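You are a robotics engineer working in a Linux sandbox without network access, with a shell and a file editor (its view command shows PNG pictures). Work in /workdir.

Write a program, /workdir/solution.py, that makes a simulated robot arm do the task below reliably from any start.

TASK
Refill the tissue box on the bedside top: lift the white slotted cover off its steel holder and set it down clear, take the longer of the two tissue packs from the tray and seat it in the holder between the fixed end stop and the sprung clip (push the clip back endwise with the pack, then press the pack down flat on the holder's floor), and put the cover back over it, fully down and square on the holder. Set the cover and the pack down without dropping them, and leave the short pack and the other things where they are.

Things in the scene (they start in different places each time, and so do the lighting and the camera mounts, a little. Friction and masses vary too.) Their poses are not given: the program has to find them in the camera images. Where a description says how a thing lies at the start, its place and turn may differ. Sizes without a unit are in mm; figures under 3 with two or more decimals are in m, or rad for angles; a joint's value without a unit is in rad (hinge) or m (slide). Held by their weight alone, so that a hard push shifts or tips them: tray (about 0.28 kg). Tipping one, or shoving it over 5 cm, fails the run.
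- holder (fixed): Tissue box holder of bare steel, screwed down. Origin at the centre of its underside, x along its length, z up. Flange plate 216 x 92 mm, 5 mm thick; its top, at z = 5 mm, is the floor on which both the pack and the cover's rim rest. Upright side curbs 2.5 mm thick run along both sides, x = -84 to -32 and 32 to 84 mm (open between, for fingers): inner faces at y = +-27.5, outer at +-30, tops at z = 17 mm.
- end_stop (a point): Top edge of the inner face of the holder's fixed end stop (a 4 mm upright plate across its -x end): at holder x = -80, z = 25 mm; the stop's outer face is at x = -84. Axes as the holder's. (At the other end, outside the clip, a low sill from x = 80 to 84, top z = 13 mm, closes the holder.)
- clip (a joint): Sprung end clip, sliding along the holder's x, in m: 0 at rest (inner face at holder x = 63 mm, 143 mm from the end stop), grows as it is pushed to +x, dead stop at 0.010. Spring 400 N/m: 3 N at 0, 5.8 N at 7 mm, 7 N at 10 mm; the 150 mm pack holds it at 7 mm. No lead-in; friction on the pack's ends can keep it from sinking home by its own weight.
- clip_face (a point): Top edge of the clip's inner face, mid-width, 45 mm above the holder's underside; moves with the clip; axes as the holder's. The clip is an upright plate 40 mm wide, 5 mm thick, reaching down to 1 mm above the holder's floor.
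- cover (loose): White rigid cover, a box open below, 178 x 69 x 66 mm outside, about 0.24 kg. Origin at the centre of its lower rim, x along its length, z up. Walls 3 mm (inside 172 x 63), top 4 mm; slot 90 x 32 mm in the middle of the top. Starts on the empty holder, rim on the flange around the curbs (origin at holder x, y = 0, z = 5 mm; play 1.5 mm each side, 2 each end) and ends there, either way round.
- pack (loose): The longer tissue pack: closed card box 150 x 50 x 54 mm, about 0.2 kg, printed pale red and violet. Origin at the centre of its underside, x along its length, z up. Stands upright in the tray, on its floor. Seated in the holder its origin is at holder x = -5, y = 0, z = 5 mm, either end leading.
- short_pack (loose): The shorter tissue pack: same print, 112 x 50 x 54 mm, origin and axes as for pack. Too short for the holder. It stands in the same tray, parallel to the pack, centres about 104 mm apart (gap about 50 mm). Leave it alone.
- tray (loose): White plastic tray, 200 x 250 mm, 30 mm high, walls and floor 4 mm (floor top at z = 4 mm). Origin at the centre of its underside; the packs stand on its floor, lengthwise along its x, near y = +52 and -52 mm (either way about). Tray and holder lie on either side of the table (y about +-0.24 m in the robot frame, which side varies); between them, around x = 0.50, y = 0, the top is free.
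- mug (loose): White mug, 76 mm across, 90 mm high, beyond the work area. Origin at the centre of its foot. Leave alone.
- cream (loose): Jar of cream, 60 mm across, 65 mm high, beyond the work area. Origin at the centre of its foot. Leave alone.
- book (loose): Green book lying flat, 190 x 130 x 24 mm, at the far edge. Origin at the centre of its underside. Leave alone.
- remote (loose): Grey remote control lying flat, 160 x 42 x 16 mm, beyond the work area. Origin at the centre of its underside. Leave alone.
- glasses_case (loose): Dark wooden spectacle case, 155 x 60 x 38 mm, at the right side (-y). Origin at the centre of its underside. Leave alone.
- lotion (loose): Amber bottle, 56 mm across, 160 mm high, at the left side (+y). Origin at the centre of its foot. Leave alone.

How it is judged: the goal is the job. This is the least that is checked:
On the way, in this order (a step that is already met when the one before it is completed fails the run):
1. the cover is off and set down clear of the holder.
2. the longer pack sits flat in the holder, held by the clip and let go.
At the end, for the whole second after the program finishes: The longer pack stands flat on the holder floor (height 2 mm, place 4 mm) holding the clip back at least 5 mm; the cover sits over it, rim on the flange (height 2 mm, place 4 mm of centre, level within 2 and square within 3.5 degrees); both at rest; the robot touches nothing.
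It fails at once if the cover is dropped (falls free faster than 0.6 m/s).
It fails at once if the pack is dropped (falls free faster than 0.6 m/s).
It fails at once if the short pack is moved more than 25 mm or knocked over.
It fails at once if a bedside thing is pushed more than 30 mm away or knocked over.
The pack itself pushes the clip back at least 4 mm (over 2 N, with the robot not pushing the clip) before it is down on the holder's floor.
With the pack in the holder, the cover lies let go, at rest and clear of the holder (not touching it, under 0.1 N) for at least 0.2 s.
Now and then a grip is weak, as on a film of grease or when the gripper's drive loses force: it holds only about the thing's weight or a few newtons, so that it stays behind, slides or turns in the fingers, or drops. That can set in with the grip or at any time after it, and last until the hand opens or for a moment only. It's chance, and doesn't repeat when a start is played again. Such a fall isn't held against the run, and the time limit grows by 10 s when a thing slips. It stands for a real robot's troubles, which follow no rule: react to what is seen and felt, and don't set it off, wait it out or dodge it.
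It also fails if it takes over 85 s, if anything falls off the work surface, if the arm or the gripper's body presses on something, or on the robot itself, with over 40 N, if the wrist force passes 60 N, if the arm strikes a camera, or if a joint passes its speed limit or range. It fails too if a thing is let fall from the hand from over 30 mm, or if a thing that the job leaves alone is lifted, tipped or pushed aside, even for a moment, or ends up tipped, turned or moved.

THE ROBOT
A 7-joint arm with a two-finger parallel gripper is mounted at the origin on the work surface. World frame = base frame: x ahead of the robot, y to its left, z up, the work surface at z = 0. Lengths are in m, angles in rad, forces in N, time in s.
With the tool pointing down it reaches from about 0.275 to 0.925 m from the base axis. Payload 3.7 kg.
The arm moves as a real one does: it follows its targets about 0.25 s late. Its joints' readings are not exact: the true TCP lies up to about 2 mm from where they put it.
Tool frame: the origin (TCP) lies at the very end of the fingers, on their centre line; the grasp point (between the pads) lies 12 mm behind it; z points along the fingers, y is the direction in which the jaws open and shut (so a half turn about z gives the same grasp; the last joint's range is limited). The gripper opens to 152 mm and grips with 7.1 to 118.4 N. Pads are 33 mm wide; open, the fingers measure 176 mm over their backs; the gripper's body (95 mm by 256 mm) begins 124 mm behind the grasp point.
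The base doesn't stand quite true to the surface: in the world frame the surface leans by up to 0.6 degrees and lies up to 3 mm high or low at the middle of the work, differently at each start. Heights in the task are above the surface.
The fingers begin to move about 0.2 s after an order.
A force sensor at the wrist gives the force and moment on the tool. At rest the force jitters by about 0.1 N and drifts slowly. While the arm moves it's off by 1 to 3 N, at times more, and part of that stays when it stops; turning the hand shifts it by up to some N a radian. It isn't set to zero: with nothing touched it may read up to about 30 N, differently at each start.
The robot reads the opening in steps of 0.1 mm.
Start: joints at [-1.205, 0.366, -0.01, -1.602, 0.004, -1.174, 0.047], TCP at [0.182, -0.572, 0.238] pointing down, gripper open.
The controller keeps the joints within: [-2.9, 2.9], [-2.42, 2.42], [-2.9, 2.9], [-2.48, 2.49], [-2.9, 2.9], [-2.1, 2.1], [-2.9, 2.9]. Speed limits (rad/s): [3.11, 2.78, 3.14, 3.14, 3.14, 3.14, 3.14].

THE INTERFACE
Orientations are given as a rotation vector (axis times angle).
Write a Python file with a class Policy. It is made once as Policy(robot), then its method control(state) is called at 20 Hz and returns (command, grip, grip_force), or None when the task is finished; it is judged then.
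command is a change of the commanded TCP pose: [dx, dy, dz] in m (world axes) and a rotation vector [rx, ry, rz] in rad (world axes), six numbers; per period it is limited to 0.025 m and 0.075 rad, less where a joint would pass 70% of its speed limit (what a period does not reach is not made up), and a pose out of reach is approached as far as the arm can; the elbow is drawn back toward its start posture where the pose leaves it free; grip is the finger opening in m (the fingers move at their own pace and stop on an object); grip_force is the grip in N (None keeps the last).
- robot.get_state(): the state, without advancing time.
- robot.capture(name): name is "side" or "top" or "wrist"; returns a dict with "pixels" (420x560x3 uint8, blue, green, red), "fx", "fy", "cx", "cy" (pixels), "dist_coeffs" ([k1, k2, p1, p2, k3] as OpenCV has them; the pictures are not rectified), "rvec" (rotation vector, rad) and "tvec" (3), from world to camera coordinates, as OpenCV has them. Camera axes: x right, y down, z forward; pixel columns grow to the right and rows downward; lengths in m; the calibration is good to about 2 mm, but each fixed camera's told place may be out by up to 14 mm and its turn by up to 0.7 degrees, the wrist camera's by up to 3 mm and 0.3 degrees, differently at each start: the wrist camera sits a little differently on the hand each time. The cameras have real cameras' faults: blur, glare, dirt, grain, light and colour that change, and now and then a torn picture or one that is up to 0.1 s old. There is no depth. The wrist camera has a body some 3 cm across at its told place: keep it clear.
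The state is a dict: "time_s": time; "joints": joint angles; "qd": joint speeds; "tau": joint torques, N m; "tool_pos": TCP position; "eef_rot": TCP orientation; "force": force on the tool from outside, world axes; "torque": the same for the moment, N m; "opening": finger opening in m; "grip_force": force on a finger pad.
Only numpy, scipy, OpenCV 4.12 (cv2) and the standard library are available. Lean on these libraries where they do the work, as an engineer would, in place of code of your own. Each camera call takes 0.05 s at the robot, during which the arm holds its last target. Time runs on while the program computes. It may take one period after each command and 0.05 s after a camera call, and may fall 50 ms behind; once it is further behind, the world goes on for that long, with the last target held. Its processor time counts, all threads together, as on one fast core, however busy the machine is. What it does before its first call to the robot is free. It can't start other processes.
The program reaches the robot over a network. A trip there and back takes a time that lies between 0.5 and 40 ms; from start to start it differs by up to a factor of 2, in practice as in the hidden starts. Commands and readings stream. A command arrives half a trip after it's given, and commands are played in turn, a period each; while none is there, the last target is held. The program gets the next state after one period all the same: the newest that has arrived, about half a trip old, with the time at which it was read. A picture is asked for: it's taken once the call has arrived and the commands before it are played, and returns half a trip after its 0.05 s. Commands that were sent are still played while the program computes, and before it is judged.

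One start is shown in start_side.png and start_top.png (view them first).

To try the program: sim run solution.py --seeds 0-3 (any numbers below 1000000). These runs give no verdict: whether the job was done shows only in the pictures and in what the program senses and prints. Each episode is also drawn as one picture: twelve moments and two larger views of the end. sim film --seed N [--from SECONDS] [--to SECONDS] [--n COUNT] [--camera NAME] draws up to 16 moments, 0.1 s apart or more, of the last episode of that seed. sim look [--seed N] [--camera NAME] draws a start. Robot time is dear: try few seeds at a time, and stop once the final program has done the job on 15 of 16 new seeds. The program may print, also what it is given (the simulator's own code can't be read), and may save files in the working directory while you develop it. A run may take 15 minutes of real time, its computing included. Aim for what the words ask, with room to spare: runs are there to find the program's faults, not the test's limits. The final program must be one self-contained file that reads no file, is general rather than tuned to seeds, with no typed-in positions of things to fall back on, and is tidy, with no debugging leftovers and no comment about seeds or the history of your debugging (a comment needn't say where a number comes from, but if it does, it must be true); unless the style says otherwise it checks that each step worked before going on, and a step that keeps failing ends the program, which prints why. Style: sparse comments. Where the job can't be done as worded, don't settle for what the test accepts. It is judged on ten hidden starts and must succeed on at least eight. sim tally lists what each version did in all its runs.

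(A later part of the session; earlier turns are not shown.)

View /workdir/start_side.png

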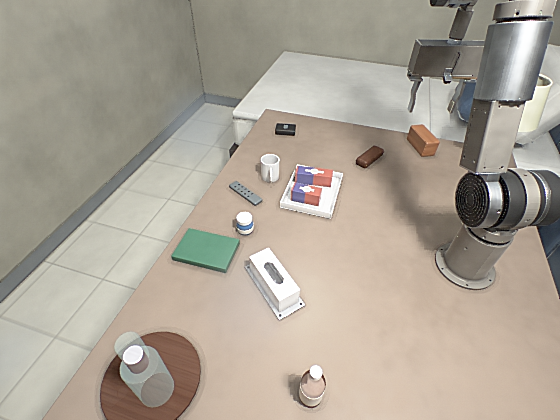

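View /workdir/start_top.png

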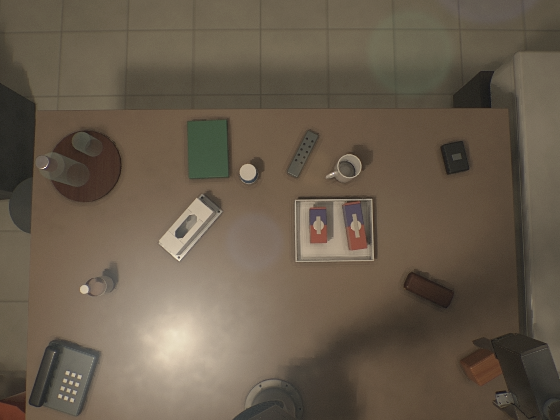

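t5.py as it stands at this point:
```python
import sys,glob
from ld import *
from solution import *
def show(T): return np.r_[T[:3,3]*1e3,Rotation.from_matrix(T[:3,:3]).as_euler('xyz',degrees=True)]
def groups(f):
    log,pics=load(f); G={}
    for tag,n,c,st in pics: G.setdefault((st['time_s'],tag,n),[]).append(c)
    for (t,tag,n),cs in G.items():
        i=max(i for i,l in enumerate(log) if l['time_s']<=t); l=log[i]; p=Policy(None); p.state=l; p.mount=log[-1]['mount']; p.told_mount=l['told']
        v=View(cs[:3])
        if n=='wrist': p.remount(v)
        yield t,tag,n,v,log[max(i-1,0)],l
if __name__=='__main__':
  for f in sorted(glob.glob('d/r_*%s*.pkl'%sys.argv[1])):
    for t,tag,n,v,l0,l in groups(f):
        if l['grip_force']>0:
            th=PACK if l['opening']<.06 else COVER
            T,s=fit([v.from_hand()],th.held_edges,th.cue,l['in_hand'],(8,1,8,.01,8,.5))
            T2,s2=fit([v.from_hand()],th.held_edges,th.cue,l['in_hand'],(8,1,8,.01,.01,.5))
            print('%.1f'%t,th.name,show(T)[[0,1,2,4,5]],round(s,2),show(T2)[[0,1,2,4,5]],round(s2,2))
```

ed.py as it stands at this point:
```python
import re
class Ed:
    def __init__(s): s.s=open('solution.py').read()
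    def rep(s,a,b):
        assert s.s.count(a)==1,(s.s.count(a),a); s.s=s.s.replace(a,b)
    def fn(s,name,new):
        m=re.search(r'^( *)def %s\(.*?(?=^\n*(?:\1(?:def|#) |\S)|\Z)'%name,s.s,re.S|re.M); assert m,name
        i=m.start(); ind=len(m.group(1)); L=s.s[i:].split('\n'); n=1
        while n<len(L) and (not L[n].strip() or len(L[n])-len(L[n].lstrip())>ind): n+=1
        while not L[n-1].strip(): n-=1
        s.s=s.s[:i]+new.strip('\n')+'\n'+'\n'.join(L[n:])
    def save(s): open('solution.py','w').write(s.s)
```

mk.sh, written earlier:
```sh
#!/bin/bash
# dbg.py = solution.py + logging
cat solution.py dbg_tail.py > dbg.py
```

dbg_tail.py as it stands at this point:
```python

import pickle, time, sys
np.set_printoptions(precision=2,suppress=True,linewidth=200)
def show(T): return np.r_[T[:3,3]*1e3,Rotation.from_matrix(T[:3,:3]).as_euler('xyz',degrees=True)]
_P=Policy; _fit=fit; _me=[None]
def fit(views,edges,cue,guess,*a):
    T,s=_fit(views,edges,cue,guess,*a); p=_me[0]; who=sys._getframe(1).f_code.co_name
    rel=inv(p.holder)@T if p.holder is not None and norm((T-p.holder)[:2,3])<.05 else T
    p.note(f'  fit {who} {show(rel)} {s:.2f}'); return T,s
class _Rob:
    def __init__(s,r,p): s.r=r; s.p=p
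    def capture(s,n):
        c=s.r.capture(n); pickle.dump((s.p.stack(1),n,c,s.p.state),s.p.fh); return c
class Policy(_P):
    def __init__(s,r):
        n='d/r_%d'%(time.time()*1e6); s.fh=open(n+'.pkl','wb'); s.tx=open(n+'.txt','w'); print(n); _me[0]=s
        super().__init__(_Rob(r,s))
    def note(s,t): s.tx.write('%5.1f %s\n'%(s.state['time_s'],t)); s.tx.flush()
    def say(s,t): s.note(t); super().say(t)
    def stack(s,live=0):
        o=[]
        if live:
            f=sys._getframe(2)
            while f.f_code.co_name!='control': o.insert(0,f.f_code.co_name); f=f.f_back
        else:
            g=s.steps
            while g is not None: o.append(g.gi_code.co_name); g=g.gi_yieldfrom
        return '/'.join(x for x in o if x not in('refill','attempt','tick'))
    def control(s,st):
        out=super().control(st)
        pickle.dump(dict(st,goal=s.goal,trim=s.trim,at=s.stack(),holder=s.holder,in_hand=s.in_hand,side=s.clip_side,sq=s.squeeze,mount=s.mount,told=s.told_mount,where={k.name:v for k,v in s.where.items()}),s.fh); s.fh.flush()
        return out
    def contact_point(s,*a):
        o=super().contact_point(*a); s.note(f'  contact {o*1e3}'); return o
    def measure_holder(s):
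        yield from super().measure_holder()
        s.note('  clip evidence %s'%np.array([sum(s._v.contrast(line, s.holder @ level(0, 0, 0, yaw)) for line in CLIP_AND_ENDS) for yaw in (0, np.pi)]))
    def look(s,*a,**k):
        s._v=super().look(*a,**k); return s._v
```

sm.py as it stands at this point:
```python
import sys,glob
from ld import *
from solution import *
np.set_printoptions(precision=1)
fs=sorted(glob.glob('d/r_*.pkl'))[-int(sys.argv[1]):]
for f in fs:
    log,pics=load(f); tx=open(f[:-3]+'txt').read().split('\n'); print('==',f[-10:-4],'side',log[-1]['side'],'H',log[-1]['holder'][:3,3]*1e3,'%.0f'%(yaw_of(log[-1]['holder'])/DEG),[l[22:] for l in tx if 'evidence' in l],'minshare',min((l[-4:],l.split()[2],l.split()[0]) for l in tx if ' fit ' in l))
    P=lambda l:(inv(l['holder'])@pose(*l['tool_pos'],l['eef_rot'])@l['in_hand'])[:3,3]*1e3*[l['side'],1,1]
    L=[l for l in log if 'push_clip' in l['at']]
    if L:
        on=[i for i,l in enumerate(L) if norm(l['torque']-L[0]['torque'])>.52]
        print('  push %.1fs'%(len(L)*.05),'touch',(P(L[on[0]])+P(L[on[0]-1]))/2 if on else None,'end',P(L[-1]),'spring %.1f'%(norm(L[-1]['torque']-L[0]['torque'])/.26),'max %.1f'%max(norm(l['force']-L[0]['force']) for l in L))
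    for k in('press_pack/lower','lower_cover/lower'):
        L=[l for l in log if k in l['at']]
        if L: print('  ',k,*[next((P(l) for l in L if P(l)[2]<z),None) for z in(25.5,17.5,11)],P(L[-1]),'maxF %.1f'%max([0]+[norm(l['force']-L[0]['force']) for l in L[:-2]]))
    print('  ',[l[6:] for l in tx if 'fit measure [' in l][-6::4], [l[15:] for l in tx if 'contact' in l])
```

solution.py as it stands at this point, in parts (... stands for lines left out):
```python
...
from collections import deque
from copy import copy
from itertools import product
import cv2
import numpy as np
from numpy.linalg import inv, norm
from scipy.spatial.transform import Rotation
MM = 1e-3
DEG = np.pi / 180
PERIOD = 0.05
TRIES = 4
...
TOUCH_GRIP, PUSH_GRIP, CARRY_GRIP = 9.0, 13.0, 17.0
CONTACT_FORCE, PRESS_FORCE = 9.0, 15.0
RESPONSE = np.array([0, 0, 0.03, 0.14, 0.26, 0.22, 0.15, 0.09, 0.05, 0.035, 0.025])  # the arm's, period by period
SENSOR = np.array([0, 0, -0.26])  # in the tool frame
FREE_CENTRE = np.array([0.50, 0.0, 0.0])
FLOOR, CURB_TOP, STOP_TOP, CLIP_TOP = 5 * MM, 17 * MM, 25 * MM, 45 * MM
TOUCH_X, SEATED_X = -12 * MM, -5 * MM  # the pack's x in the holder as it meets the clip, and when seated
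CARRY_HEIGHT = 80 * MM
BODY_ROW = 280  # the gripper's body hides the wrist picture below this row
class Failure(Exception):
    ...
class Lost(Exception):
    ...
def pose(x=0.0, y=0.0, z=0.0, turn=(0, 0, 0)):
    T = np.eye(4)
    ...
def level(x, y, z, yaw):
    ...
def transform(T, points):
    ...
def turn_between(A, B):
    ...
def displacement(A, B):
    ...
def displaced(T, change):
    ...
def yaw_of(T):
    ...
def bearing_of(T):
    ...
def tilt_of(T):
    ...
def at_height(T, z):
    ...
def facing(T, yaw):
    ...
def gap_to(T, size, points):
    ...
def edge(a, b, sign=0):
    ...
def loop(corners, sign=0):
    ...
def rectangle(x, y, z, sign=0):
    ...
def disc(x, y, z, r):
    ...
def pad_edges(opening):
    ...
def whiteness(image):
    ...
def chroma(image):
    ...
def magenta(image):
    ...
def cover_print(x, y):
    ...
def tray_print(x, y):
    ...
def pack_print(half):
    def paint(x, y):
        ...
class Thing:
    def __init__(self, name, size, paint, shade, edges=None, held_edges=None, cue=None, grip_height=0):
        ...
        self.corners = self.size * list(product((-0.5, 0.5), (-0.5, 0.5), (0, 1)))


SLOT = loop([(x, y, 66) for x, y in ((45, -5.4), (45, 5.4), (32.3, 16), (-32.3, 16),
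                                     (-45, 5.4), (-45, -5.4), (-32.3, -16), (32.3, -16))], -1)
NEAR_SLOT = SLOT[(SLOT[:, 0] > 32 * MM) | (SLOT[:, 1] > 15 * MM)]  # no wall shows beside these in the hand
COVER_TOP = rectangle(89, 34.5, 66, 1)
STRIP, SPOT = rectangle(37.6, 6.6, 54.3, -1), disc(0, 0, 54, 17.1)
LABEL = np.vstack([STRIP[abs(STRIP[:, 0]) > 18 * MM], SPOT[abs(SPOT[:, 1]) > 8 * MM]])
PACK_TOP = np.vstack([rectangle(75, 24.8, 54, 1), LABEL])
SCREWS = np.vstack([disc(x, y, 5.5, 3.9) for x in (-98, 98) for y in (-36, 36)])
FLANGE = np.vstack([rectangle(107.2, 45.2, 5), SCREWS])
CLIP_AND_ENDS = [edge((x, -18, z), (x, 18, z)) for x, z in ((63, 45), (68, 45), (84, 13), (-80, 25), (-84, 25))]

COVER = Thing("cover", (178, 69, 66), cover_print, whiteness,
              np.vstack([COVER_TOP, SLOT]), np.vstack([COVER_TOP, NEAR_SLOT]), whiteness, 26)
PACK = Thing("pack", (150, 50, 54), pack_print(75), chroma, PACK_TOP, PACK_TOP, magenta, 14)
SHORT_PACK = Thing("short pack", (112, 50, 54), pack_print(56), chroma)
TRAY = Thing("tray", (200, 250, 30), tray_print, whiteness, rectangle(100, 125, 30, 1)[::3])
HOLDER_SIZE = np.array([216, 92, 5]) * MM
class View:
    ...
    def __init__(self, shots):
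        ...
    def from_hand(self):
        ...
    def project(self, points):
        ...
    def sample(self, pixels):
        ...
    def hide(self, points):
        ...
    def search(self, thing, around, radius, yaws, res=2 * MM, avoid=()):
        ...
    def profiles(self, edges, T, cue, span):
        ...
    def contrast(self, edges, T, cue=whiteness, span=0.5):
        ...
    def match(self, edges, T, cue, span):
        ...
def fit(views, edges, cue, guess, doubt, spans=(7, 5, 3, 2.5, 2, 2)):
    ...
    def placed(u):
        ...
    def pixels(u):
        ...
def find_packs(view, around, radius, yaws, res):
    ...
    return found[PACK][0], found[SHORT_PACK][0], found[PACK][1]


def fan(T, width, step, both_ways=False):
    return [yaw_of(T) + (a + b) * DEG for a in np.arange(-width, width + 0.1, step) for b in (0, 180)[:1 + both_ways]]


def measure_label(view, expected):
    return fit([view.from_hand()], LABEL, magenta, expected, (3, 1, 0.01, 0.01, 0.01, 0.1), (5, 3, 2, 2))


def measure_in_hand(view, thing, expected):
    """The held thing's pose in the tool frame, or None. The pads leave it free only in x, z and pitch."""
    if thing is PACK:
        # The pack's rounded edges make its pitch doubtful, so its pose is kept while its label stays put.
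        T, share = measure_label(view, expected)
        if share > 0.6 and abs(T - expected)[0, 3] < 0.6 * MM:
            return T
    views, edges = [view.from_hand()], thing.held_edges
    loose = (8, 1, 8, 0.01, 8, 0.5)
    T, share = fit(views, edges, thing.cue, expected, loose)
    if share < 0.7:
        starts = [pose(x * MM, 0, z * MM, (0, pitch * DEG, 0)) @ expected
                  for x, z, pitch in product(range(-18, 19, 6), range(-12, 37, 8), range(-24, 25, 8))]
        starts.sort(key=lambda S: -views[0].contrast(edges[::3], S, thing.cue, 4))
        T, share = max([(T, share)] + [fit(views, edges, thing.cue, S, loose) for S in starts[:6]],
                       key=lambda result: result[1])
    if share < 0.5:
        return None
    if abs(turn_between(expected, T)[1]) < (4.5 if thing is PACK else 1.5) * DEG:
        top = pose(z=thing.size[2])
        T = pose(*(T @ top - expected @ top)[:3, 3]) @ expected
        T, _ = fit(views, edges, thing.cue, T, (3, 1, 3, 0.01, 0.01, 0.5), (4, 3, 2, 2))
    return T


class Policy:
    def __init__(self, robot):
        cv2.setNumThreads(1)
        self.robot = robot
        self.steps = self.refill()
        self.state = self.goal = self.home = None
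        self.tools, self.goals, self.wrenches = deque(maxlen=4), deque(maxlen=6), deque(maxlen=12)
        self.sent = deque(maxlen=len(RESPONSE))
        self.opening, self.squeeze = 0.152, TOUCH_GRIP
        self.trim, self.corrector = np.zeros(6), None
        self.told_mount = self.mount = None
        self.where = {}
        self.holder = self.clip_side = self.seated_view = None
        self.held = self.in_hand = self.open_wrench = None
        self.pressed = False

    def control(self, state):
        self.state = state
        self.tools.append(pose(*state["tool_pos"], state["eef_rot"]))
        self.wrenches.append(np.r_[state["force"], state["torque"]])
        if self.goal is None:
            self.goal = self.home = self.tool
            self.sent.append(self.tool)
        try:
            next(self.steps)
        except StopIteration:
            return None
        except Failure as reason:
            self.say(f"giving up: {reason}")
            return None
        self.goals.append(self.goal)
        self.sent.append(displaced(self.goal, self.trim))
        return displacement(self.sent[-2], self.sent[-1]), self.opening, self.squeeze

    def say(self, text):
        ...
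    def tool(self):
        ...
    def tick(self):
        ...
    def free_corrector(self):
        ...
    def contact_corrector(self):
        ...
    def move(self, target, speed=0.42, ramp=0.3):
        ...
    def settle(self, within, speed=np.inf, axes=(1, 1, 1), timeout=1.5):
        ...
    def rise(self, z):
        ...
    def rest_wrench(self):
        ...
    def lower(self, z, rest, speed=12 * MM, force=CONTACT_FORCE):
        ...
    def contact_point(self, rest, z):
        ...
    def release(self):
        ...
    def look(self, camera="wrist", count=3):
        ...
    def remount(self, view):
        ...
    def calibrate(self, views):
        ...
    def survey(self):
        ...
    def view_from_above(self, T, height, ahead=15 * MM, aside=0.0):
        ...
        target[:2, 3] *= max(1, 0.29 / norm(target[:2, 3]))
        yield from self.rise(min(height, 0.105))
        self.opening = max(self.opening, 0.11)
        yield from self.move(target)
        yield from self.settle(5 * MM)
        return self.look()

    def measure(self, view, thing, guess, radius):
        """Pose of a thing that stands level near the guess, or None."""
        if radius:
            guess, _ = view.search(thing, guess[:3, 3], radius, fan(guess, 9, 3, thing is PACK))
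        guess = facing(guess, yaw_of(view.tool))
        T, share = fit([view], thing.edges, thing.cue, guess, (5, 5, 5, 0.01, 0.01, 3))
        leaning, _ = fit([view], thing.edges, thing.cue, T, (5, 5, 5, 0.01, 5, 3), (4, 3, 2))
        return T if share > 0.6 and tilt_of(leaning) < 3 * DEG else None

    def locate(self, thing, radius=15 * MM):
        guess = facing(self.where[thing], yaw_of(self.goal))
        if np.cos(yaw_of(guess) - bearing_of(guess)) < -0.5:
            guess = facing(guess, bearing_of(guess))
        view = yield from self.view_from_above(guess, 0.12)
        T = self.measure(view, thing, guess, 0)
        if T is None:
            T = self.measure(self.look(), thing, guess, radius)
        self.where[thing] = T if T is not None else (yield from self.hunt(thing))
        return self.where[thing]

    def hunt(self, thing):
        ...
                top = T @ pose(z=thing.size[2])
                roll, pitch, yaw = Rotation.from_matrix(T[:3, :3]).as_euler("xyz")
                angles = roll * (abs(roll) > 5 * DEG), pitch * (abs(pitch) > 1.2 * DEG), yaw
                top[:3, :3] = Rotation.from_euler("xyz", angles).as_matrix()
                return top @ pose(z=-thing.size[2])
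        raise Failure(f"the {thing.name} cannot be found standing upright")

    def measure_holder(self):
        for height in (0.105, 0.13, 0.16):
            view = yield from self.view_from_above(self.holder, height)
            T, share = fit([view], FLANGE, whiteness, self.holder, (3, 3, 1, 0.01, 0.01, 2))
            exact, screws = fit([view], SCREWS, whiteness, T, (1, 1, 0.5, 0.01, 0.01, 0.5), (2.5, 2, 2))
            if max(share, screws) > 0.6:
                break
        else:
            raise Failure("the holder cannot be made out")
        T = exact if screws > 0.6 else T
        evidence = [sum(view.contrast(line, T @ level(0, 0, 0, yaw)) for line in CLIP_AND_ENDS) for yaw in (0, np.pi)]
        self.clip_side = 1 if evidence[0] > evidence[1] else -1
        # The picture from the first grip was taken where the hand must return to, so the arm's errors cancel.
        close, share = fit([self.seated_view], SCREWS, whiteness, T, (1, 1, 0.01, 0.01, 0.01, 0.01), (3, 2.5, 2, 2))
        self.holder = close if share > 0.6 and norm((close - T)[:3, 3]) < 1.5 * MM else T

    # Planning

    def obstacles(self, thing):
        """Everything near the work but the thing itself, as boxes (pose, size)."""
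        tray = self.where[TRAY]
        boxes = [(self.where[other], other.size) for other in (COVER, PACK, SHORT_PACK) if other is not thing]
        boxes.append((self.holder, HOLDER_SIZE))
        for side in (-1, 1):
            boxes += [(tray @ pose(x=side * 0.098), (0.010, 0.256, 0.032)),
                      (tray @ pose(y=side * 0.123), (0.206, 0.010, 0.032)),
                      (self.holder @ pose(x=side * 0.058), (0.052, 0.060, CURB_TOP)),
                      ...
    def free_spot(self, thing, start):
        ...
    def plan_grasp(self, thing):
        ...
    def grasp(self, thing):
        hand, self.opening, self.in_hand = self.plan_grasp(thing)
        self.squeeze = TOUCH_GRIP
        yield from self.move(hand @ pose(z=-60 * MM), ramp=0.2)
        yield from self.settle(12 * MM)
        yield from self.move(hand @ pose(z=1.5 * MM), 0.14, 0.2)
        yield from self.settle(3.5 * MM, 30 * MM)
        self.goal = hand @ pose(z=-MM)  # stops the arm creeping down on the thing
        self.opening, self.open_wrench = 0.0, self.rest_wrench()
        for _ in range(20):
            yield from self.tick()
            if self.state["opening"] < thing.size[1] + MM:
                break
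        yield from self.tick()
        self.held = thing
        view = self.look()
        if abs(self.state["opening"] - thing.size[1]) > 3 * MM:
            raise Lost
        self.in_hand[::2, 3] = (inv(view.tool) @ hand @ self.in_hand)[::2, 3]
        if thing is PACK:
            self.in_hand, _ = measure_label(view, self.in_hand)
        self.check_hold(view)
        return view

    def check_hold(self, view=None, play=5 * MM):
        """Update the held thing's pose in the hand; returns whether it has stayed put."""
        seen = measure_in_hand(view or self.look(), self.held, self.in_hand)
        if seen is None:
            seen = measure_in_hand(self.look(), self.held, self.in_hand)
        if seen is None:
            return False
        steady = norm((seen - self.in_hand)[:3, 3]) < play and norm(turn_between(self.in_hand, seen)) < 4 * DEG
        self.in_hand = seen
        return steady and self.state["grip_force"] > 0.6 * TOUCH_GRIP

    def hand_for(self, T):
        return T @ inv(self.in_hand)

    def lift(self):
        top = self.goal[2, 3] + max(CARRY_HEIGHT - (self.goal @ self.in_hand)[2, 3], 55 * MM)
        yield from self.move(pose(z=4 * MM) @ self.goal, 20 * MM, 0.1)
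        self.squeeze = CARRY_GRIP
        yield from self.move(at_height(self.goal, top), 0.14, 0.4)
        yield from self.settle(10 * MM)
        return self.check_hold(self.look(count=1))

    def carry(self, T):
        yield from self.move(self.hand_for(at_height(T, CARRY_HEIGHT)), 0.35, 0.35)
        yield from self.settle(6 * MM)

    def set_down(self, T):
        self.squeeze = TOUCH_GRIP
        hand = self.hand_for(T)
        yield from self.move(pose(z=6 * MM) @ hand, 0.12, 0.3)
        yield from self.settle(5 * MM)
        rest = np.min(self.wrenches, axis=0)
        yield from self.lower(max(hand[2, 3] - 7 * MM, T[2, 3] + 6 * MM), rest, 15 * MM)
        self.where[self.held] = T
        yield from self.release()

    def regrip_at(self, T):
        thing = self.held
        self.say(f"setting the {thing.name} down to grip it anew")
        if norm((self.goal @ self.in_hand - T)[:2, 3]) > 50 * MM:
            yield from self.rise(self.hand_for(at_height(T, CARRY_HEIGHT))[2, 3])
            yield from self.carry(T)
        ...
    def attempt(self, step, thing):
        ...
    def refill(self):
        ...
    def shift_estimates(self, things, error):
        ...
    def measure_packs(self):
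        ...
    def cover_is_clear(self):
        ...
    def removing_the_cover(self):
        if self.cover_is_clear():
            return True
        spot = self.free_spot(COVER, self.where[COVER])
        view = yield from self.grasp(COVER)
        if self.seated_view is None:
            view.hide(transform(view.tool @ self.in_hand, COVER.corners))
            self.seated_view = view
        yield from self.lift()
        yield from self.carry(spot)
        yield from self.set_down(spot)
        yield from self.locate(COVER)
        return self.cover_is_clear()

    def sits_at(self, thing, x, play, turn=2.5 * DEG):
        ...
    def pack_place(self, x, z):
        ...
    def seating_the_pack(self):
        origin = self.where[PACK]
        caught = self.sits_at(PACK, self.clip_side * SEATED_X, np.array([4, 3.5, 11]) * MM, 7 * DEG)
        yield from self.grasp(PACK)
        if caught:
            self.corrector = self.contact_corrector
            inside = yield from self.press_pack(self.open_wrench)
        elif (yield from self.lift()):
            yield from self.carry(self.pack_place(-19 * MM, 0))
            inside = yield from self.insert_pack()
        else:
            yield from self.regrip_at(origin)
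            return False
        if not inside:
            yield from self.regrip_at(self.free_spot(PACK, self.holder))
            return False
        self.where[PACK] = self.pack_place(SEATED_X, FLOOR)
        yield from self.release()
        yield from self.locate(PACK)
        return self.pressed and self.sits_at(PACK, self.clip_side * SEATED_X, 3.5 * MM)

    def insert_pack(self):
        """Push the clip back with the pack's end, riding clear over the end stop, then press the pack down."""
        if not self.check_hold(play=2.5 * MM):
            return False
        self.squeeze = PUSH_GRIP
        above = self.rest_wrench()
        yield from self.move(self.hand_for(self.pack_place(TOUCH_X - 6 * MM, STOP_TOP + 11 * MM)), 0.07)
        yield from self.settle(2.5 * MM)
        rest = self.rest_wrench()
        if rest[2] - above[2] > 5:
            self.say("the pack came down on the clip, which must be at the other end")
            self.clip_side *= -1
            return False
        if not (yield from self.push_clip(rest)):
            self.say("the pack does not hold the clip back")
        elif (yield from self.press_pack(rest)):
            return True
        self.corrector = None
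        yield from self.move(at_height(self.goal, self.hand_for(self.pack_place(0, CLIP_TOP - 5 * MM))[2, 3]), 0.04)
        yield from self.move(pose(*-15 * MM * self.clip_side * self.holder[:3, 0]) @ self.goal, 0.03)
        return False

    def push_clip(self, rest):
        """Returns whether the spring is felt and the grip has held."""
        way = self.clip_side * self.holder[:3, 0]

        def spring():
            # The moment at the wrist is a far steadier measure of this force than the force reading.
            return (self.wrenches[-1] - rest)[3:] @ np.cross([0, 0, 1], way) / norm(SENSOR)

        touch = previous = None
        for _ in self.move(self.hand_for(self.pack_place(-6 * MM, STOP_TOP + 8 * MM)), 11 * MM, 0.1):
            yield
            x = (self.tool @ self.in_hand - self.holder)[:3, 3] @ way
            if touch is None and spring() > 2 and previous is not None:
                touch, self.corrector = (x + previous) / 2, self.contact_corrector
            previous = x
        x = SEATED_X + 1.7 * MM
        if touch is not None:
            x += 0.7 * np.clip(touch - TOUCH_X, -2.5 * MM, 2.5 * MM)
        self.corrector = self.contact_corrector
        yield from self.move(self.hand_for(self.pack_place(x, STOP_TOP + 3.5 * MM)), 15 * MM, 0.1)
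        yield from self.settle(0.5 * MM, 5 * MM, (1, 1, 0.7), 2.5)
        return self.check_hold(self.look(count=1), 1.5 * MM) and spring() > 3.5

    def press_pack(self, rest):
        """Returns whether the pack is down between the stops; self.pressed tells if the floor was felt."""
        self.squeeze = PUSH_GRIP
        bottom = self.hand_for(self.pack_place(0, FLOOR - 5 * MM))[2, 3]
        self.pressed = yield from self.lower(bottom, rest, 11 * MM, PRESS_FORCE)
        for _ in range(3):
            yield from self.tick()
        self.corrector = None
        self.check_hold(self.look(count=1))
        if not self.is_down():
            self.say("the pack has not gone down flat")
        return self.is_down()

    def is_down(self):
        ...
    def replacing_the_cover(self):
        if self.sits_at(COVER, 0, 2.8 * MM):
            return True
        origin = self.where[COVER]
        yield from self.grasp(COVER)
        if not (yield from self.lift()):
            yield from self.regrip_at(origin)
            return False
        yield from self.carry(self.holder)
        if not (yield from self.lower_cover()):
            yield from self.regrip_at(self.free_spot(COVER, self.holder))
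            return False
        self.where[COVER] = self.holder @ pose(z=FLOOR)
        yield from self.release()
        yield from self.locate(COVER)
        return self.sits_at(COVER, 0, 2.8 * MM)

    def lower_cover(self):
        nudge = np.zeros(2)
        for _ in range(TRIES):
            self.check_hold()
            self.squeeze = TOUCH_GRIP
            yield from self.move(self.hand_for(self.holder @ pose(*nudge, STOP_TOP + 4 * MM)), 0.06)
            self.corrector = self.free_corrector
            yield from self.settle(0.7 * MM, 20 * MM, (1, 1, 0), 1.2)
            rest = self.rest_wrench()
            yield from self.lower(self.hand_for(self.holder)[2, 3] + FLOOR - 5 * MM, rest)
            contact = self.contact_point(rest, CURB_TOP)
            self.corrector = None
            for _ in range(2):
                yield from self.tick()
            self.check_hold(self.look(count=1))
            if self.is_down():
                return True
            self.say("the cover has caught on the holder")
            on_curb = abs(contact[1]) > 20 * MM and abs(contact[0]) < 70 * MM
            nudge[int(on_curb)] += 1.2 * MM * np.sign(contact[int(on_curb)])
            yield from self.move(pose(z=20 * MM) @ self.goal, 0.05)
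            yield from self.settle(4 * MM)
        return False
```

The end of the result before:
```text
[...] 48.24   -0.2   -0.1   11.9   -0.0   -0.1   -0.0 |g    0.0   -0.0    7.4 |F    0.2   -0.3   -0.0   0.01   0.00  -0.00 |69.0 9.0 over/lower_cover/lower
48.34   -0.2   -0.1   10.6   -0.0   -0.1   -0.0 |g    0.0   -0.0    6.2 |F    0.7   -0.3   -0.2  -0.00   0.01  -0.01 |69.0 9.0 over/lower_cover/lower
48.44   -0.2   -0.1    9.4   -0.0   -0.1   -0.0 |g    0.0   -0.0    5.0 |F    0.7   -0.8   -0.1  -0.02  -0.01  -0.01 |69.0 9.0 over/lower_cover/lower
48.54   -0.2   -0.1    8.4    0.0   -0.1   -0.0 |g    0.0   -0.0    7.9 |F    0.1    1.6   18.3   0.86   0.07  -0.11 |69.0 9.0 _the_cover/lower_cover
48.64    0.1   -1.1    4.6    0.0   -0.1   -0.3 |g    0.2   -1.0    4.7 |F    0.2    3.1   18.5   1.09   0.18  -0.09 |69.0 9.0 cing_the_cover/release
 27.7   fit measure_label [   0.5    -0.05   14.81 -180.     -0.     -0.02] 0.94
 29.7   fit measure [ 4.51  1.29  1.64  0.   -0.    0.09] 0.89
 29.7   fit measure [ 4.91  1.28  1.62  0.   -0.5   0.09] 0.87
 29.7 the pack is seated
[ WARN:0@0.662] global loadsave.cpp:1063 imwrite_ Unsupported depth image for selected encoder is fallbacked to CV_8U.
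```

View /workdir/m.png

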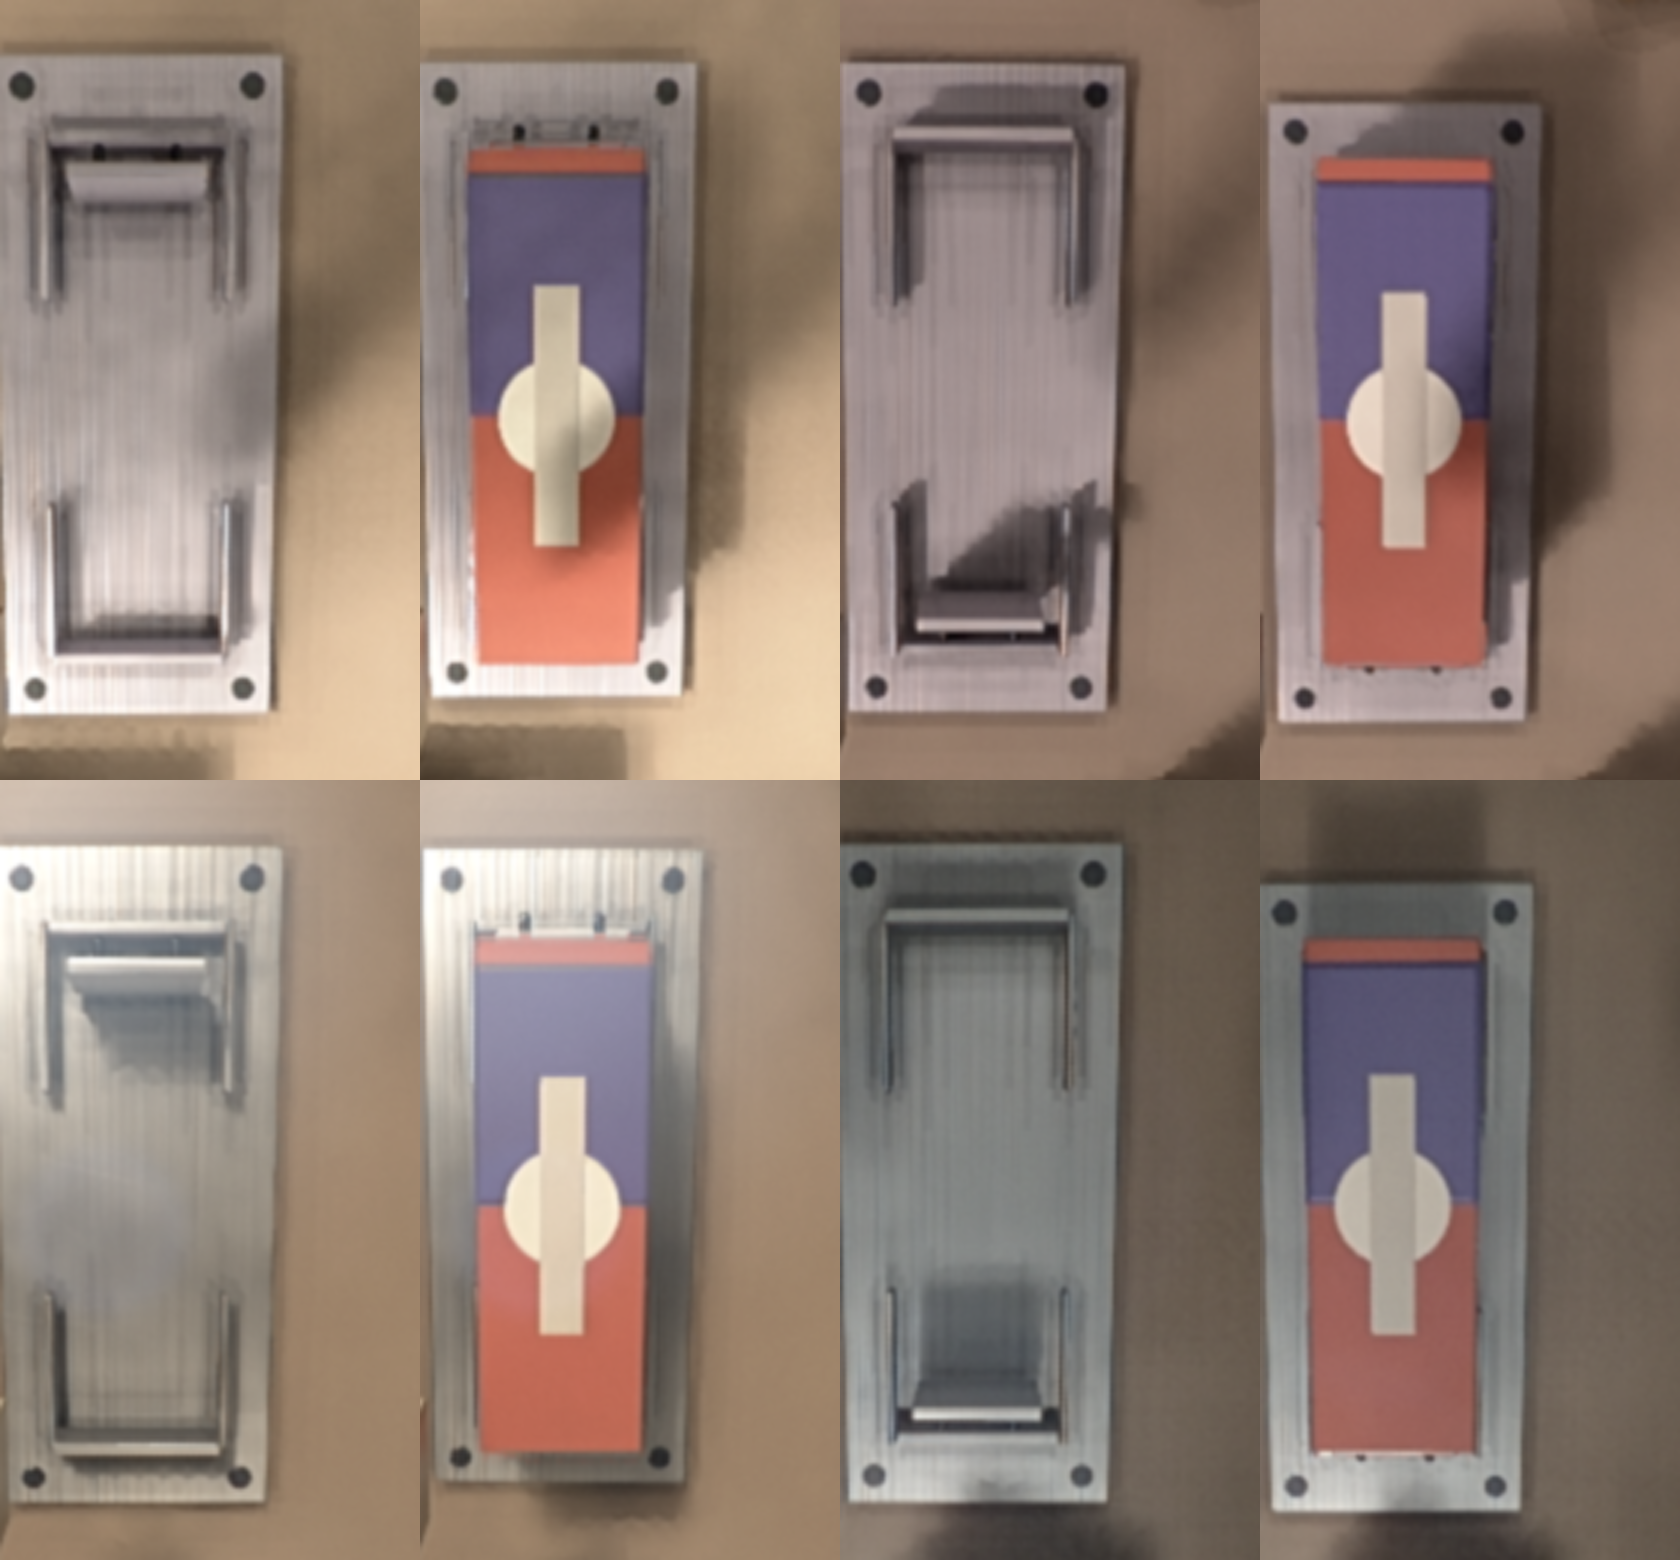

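```bash
cd /workdir; cat > t6.py <<'E'
from t5 import *
for f in sorted(glob.glob('d/r_*.pkl'))[-int(sys.argv[1]):]:
    o=[]
    for t,tag,n,v,l0,l in groups(f):
        H=l['holder']
        if tag.startswith('measure_packs') or tag.startswith('seating_the_pack/locate'):
            G=l['where']['pack']; far=v
            o+=[np.array([fit([v],E,magenta,G,(5,5,5,.01,.01,3),(3,2,2))[0][2,3]-H[2,3] for E in (PACK_TOP,LABEL)])*1e3]
        if tag.startswith('seating_the_pack/grasp'):
            o+=['two',np.array([fit([far,v],E,magenta,G,(5,5,5,.01,.01,3),(3,2,2))[0][2,3]-H[2,3] for E in (PACK_TOP,LABEL)])*1e3]
    print(f[-10:-4],*o)
E
python3 t6.py 5
```

```text
708999 [3.49 2.78] two [3.61 4.  ] [4.58 3.26]
001132 [4.09 3.06] two [6.32 2.97] [3.95 3.78]
009395 [3.78 2.6 ] two [4.19 3.46] [4.04 3.26]
010510 [-0.23 -1.65] two [1.16 0.27] [4.51 2.98]
011666 [2.76 1.65] two [4.05 4.9 ] [1.46 3.12]
```

```bash
cd /workdir; python3 - <<'E'
from ed import *
e=Ed()
e.rep("rectangle(37.6, 6.6, 54.3, -1), disc(0, 0, 54, 17.1)","rectangle(37.5, 6.55, 54.3, -1), disc(0, 0, 54, 17)")
e.rep('''CLIP_AND_ENDS = [edge((x, -18, z), (x, 18, z)) for x, z in ((63, 45), (68, 45), (84, 13), (-80, 25), (-84, 25))]''',
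'''CLIP = [edge((63, -20, 45), (63, 20, 45)), edge((68, -20, 45), (68, 20, 45)),
        np.vstack([edge((68, y + 2.2 * s, 12), (80, y + 2.2 * s, 12), s) for y in (-12, 12) for s in (-1, 1)])]''')
e.fn('measure_in_hand','''
def measure_in_hand(view, thing, expected):
    """The held thing's pose in the tool frame, or None. The pads leave it free only in x, z and pitch."""
    views, edges = [view.from_hand()], thing.held_edges
    if thing is PACK:
        # The pack's rounded edges make its pitch doubtful, so its pose is kept while its label stays put.
        T, share = fit(views, LABEL, magenta, expected, (3, 1, 0, 0, 0, 0), (5, 3, 2, 2))
        if share > 0.6 and abs(T - expected)[0, 3] < 0.6 * MM:
            return expected
    loose = (8, 0.02, 8, 0, 8, 0.02)
    fits = [fit(views, edges, thing.cue, expected, loose, spans) for spans in ((2, 2, 2), (7, 5, 3, 2, 2))]
    if max(share for _, share in fits) < 0.6:
        starts = [pose(x * MM, 0, z * MM, (0, pitch * DEG, 0)) @ expected
                  for x, z, pitch in product(range(-18, 19, 6), range(-12, 37, 8), range(-24, 25, 8))]
        starts.sort(key=lambda S: -views[0].contrast(edges[::3], S, thing.cue, 4))
        fits += [fit(views, edges, thing.cue, S, loose) for S in starts[:6]]
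    best = max(share for _, share in fits)
    if best < 0.5:
        return None
    T = next(T for T, share in fits if share > best - 0.08)
    if abs(turn_between(expected, T)[1]) < (4.5 if thing is PACK else 1.8) * DEG:
        top = pose(z=thing.size[2])
        T = pose(*(T @ top - expected @ top)[:3, 3]) @ expected
        T, _ = fit(views, edges, thing.cue, T, (3, 0, 3, 0, 0, 0), (3, 2, 2))
    return T
''')
i=e.s.index('def measure_label'); j=e.s.index('def measure_in_hand'); e.s=e.s[:i]+e.s[j:]
e.s=re.sub(r'\((?:[\d.]+, ){5}[\d.]+\)',lambda m:re.sub(r'\b0\.01\b','0',m.group(0)),e.s)
e.fn('measure','''
    def measure(self, view, thing, guess, radius):
        """Pose of a thing that stands level near the guess, or None."""
        if radius:
            guess, _ = view.search(thing, guess[:3, 3], radius, fan(guess, 9, 3, thing is PACK))
        guess = facing(level(*guess[:3, 3], yaw_of(guess)), yaw_of(view.tool))
        T, share = fit([view], thing.edges, thing.cue, guess, (5, 5, 5, 0, 0, 3))
        leaning, _ = fit([view], thing.edges, thing.cue, T, (5, 5, 5, 0, 5, 3), (4, 3, 2))
        if share < 0.6 or tilt_of(leaning) > 3 * DEG:
            return None
        if thing is PACK:
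            exact, share = fit([view], LABEL, magenta, T, (2, 2, 3, 0, 0, 0), (3, 2, 2))
            T = exact if share > 0.7 else T
        return T
''')
e.fn('measure_holder','''
    def measure_holder(self):
        """Look straight down on each end, for the holder's exact place and the end that has the clip."""
        for height in (0.105, 0.14):
            views, evidence = [], []
            for side, yaw in ((-1, np.pi), (1, 0)):
                view = yield from self.view_from_above(self.holder, height, side * 65 * MM)
                T, _ = fit([view], FLANGE, whiteness, self.holder, (3, 3, 0, 0, 0, 2))
                evidence.append(sum(view.contrast(part, T @ level(0, 0, 0, yaw), span=1) for part in CLIP))
                views.append(view)
            T, share = fit(views, FLANGE, whiteness, self.holder, (3, 3, 0, 0, 0, 2))
            exact, screws = fit(views, SCREWS, whiteness, T, (1, 1, 0, 0, 0, 0.5), (2.5, 2, 2))
            if max(share, screws) > 0.6:
                break
        else:
            raise Failure("the holder cannot be made out")
        T = exact if screws > 0.6 else T
        self.clip_side = 1 if evidence[1] > evidence[0] else -1
        # The picture from the first grip was taken where the hand must return to, so the arm's errors cancel.
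        close, share = fit([self.seated_view], SCREWS, whiteness, T, (1, 1, 0, 0, 0, 0), (3, 2.5, 2, 2))
        self.holder = close if share > 0.6 and norm((close - T)[:3, 3]) < 1.5 * MM else T
''')
e.rep('''        self.in_hand[::2, 3] = (inv(view.tool) @ hand @ self.in_hand)[::2, 3]
        if thing is PACK:
            self.in_hand, _ = measure_label(view, self.in_hand)
        self.check_hold(view)
''','''        self.in_hand[::2, 3] = (inv(view.tool) @ hand @ self.in_hand)[::2, 3]
        marks = LABEL if thing is PACK else thing.held_edges
        seen, share = fit([view.from_hand()], marks, thing.cue, self.in_hand, (3, 0.05, 0, 0, 0, 0.05))
        if share > 0.5:
            self.in_hand = seen
''')
e.rep('''return steady and self.state["grip_force"] > 0.6 * TOUCH_GRIP
''','''return steady and self.grip_is_firm()

    def grip_is_firm(self):
        return max(self.grip_forces) > 0.8 * min(self.squeezes)
''')
e.rep('''        self.sent = deque(maxlen=len(RESPONSE))
''','''        self.sent, self.squeezes, self.grip_forces = deque(maxlen=len(RESPONSE)), deque(maxlen=9), deque(maxlen=2)
''')
e.rep('''        if self.goal is None:
''','''        self.squeezes.append(self.squeeze)
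        self.grip_forces.append(state["grip_force"])
        if self.goal is None:
''')
e.fn('lift','''
    def lift(self):
        """Returns whether the thing has come up firmly held."""
        top = self.goal[2, 3] + max(CARRY_HEIGHT - (self.goal @ self.in_hand)[2, 3], 55 * MM)
        yield from self.move(pose(z=4 * MM) @ self.goal, 20 * MM, 0.1)
        self.squeeze = CARRY_GRIP
        for _ in self.move(at_height(self.goal, top), 0.14, 0.4):
            yield
            if not self.grip_is_firm():
                return False
        yield from self.settle(10 * MM)
        return self.check_hold(self.look(count=1)) 
'''.replace(') \n',')\n'))
e.fn('check_hold','''
    def check_hold(self, play=5 * MM):
        """Update the held thing's pose in the hand; returns whether it has stayed put."""
        for count in (1, 3):  # a single picture may be torn
            seen = measure_in_hand(self.look(count=count), self.held, self.in_hand)
            change = np.full(6, np.inf) if seen is None else displacement(self.in_hand, seen)
            if norm(change[:3]) < 1.5 * MM and norm(change[3:]) < DEG:
                break
        if seen is not None:
            self.in_hand = seen
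        return norm(change[:3]) < play and norm(change[3:]) < 4 * DEG and self.grip_is_firm()
''')
e.s=e.s.replace("check_hold(self.look(count=1))","check_hold()").replace("check_hold(self.look(count=1), ","check_hold(").replace("check_hold(play=2.5","check_hold(2.5")
e.fn('set_down','''
    def set_down(self, T):
        self.squeeze = TOUCH_GRIP
        hand = self.hand_for(T)
        rest = np.min(self.wrenches, axis=0)
        yield from self.move(pose(z=6 * MM) @ hand, 0.12, 0.3)
        yield from self.settle(5 * MM)
        yield from self.lower(max(hand[2, 3] - 7 * MM, T[2, 3] + 6 * MM), rest, 15 * MM)
        self.where[self.held] = T
        yield from self.release()
''')
e.rep('''        spot = self.free_spot(COVER, self.where[COVER])
''','''        origin = self.where[COVER]
        spot = self.free_spot(COVER, origin)
''')
e.rep('''        yield from self.lift()
        yield from self.carry(spot)
''','''        if not (yield from self.lift()):
            yield from self.regrip_at(origin)
            return False
        yield from self.carry(spot)
''')
e.rep("self.carry(self.pack_place(-19 * MM, 0))","self.carry(self.pack_place(TOUCH_X - 20 * MM, 0))")
e.fn('insert_pack','''
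    def insert_pack(self):
        """Push the clip back with the pack's end, riding clear over the end stop, then press the pack down."""
        if not self.check_hold(2.5 * MM):
            return False
        self.squeeze = PUSH_GRIP
        yield from self.move(self.hand_for(self.pack_place(TOUCH_X - 13 * MM, CLIP_TOP + 2 * MM)), 0.06)
        yield from self.settle(4 * MM)
        rest = self.rest_wrench()
        if (yield from self.push_clip(rest)):
            yield from self.move(pose(z=-8.5 * MM) @ self.goal, 7 * MM, 0.1)
            yield from self.settle(0.8 * MM, axes=(1, 1, 0.2))
            if (yield from self.press_pack(rest)):
                return True
        elif self.rest_wrench()[2] - rest[2] > 5 and self.spring_force(rest) < 3.5:
            self.say("the pack has come down on the clip, which must be at the other end")
            self.clip_side *= -1
        else:
            self.say("the pack does not hold the clip back")
        self.corrector = None
        yield from self.move(at_height(self.goal, self.hand_for(self.pack_place(0, CLIP_TOP - 5 * MM))[2, 3]), 0.04)
        yield from self.move(pose(*-15 * MM * self.clip_side * self.holder[:3, 0]) @ self.goal, 0.03)
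        return False

    def spring_force(self, rest):
        """The clip's push, from the wrist's moment, which is far steadier than its force reading."""
        return self.clip_side * (self.wrenches[-1] - rest)[3:] @ self.holder[:3, 1] / norm(SENSOR)
''')
e.fn('push_clip','''
    def push_clip(self, rest):
        """Returns whether the spring is felt and the grip has held."""
        def pack_x(tool):
            return self.clip_side * (inv(self.holder) @ tool @ self.in_hand)[0, 3]

        error = None
        for _ in self.move(self.hand_for(self.pack_place(SEATED_X, STOP_TOP + 6.5 * MM)), 15 * MM, 0.05):
            yield
            if error is None and self.spring_force(rest) > 2:
                error = (pack_x(self.tools[-2]) + pack_x(self.tool)) / 2 - TOUCH_X
                self.corrector = self.contact_corrector
        x = SEATED_X + 2 * MM + 0.7 * np.clip(error or 0, -2.5 * MM, 2.5 * MM)
        self.corrector = self.contact_corrector
        yield from self.move(self.hand_for(self.pack_place(x, STOP_TOP + 3.5 * MM)), 15 * MM, 0.05)
        yield from self.settle(0.6 * MM, axes=(1, 1, 0.5), timeout=2.5)
        return self.check_hold(1.5 * MM) and self.spring_force(rest) > 3.5
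''')
e.rep("self.lower(bottom, rest, 11 * MM, PRESS_FORCE)","self.lower(bottom, rest, force=PRESS_FORCE)")
e.save()
s=open('dbg_tail.py').read()
i=s.index('    def measure_holder'); s=s[:i]+'''    def measure_holder(s):
        g=super().measure_holder(); ev=None
        for _ in g:
            ev=g.gi_frame.f_locals.get('evidence'); yield
        s.note('  clip evidence %s'%np.array(ev))
'''
open('dbg_tail.py','w').write(s)
s=open('sm.py').read()
s=s.replace("for k in('press_pack/lower','lower_cover/lower'):","for k in('insert_pack','lower_cover/lower'):").replace("for l in L[:-2]","for l in L[:-6]")
open('sm.py','w').write(s)
E
./mk.sh; sim run dbg.py --seeds 4-7; python3 sm.py 4
```

```text
seed 4: ran (46.28 s, 0.2 s of it while the program computed)
  peaks (forces smoothed over 0.04 s; joint_speed as a share of its limit): {'wrist_N': 25.1, 'joint_speed': 0.24}
  printed:
    d/r_1799218581708629
     12.2 s  the cover is off
     31.6 s  the pack is seated
     44.7 s  the cover is back on
seed 5: ran (48.08 s, 0.23 s of it while the program computed)
  peaks (forces smoothed over 0.04 s; joint_speed as a share of its limit): {'wrist_N': 24.79, 'joint_speed': 0.55}
  printed:
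    d/r_1799218581716282
     12.2 s  the cover is off
     33.4 s  the pack is seated
     46.5 s  the cover is back on
seed 6: ran (45.57 s, 0.23 s of it while the program computed)
  peaks (forces smoothed over 0.04 s; joint_speed as a share of its limit): {'wrist_N': 25.28, 'joint_speed': 0.28}
  printed:
    d/r_1799218581720034
     12.3 s  the cover is off
     31.4 s  the pack is seated
     44.0 s  the cover is back on
seed 7: ran (45.58 s, 0.22 s of it while the program computed)
  peaks (forces smoothed over 0.04 s; joint_speed as a share of its limit): {'wrist_N': 26.26, 'joint_speed': 0.52}
  printed:
    d/r_1799218581720235
     11.8 s  the cover is off
     31.7 s  the pack is seated
     44.0 s  the cover is back on
seed 4 drawn, picture: /workdir/pics/film_14_4.png
seed 5 drawn, picture: /workdir/pics/film_14_5.png
seed 6 drawn, picture: /workdir/pics/film_14_6.png
seed 7 drawn, picture: /workdir/pics/film_14_7.png
4 run
== 708629 side 1 H [467.7 264.    3. ] 76 ['[ 6.37 16.19]'] minshare ('0.50', 'measure_holder', '14.8')
  push 2.4s touch [-11.5  -0.2  36.9] end [-3.3  0.1 29. ] spring 6.6 max 6.8
   insert_pack [-2.7 -0.  25.2] [-2.2 -0.4 17.3] [-1.2 -1.7 10.7] [-0.8 -2.3  5.6] maxF 11.5
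   lower_cover/lower [-0.6 -0.3 25. ] [ 0.1  0.2 17.2] [-0.1 -0.2 10.7] [-0.4 -0.2  4. ] maxF 1.9
   ['  fit measure [-4.45 -0.63  4.9  -0.   -0.59 -0.22] 0.98', '  fit measure [-1.12  0.37  4.76  0.    0.   -0.02] 0.95'] [' [-2.44 14.23 17.  ]']
== 716282 side 1 H [ 350.2 -298.5   -3.9] 66 ['[ 3.7 17.3]'] minshare ('0.47', 'measure_packs', '17.8')
  push 2.2s touch [-12.7  -0.4  37.9] end [-3.8 -0.1 29.9] spring 6.8 max 7.0
   insert_pack [-3.  -0.2 25.2] [-2.9 -0.2 17.2] [-2.8 -0.1 10.5] [-3.8  0.2  2. ] maxF 6.1
   lower_cover/lower [ 0.1 -0.  25.2] [ 0.  -0.2 17.4] [-0.2 -0.2 10.8] [-0.3 -0.1  6.1] maxF 0.8
   ['  fit measure [-4.18  1.34  4.97 -0.   -1.45 -0.13] 0.93', '  fit measure [-0.5   0.61  5.42  0.    0.   -0.14] 0.98'] [' [-1.07 48.37 17.  ]']
== 720034 side 1 H [488.1 114.3   3.1] 76 ['[ 7.06 18.29]'] minshare ('0.83', 'measure', '31.4')
  push 2.3s touch [-11.7  -0.1  36.9] end [-3.5  0.1 29.1] spring 6.5 max 6.1
   insert_pack [-2.8 -0.1 25.2] [-2.6 -0.4 17.3] [-1.7 -2.  10.6] [-1.5 -2.8  4.7] maxF 10.8
   lower_cover/lower [-0.3 -0.  25. ] [-0.2 -0.1 17.3] [-0.2 -0.1 10.6] [-0.2 -0.1  4.6] maxF 1.1
   ['  fit measure [-2.73  2.5   8.24  0.01 -2.81  0.32] 0.83', '  fit measure [-0.71  0.58  5.07  0.    0.   -0.04] 1.00'] [' [-2.8   6.45 17.  ]']
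== 720235 side 1 H [ 446.7 -196.6   -2. ] 59 ['[ 5.79 20.58]'] minshare ('0.79', 'measure_in_hand', '29.6')
  push 2.2s touch [-12.7  -0.3  37.8] end [-4.1  0.1 29.5] spring 6.8 max 6.7
   insert_pack [-3.5 -0.1 25.2] [-3.5 -0.  17.1] [-3.5 -0.  10.5] [-3.2 -0.   3.2] maxF 6.0
   lower_cover/lower [-0.  0. 25.] [ 0.  -0.1 17.2] [-0.1 -0.2 10.6] [-0.2 -0.2  5.3] maxF 1.0
   ['  fit measure [-4.98  2.07  5.22  0.   -1.08 -0.  ] 0.91', '  fit measure [-1.    1.04  5.54  0.    0.    0.06] 1.00'] [' [-5.88  3.21 17.  ]']
```

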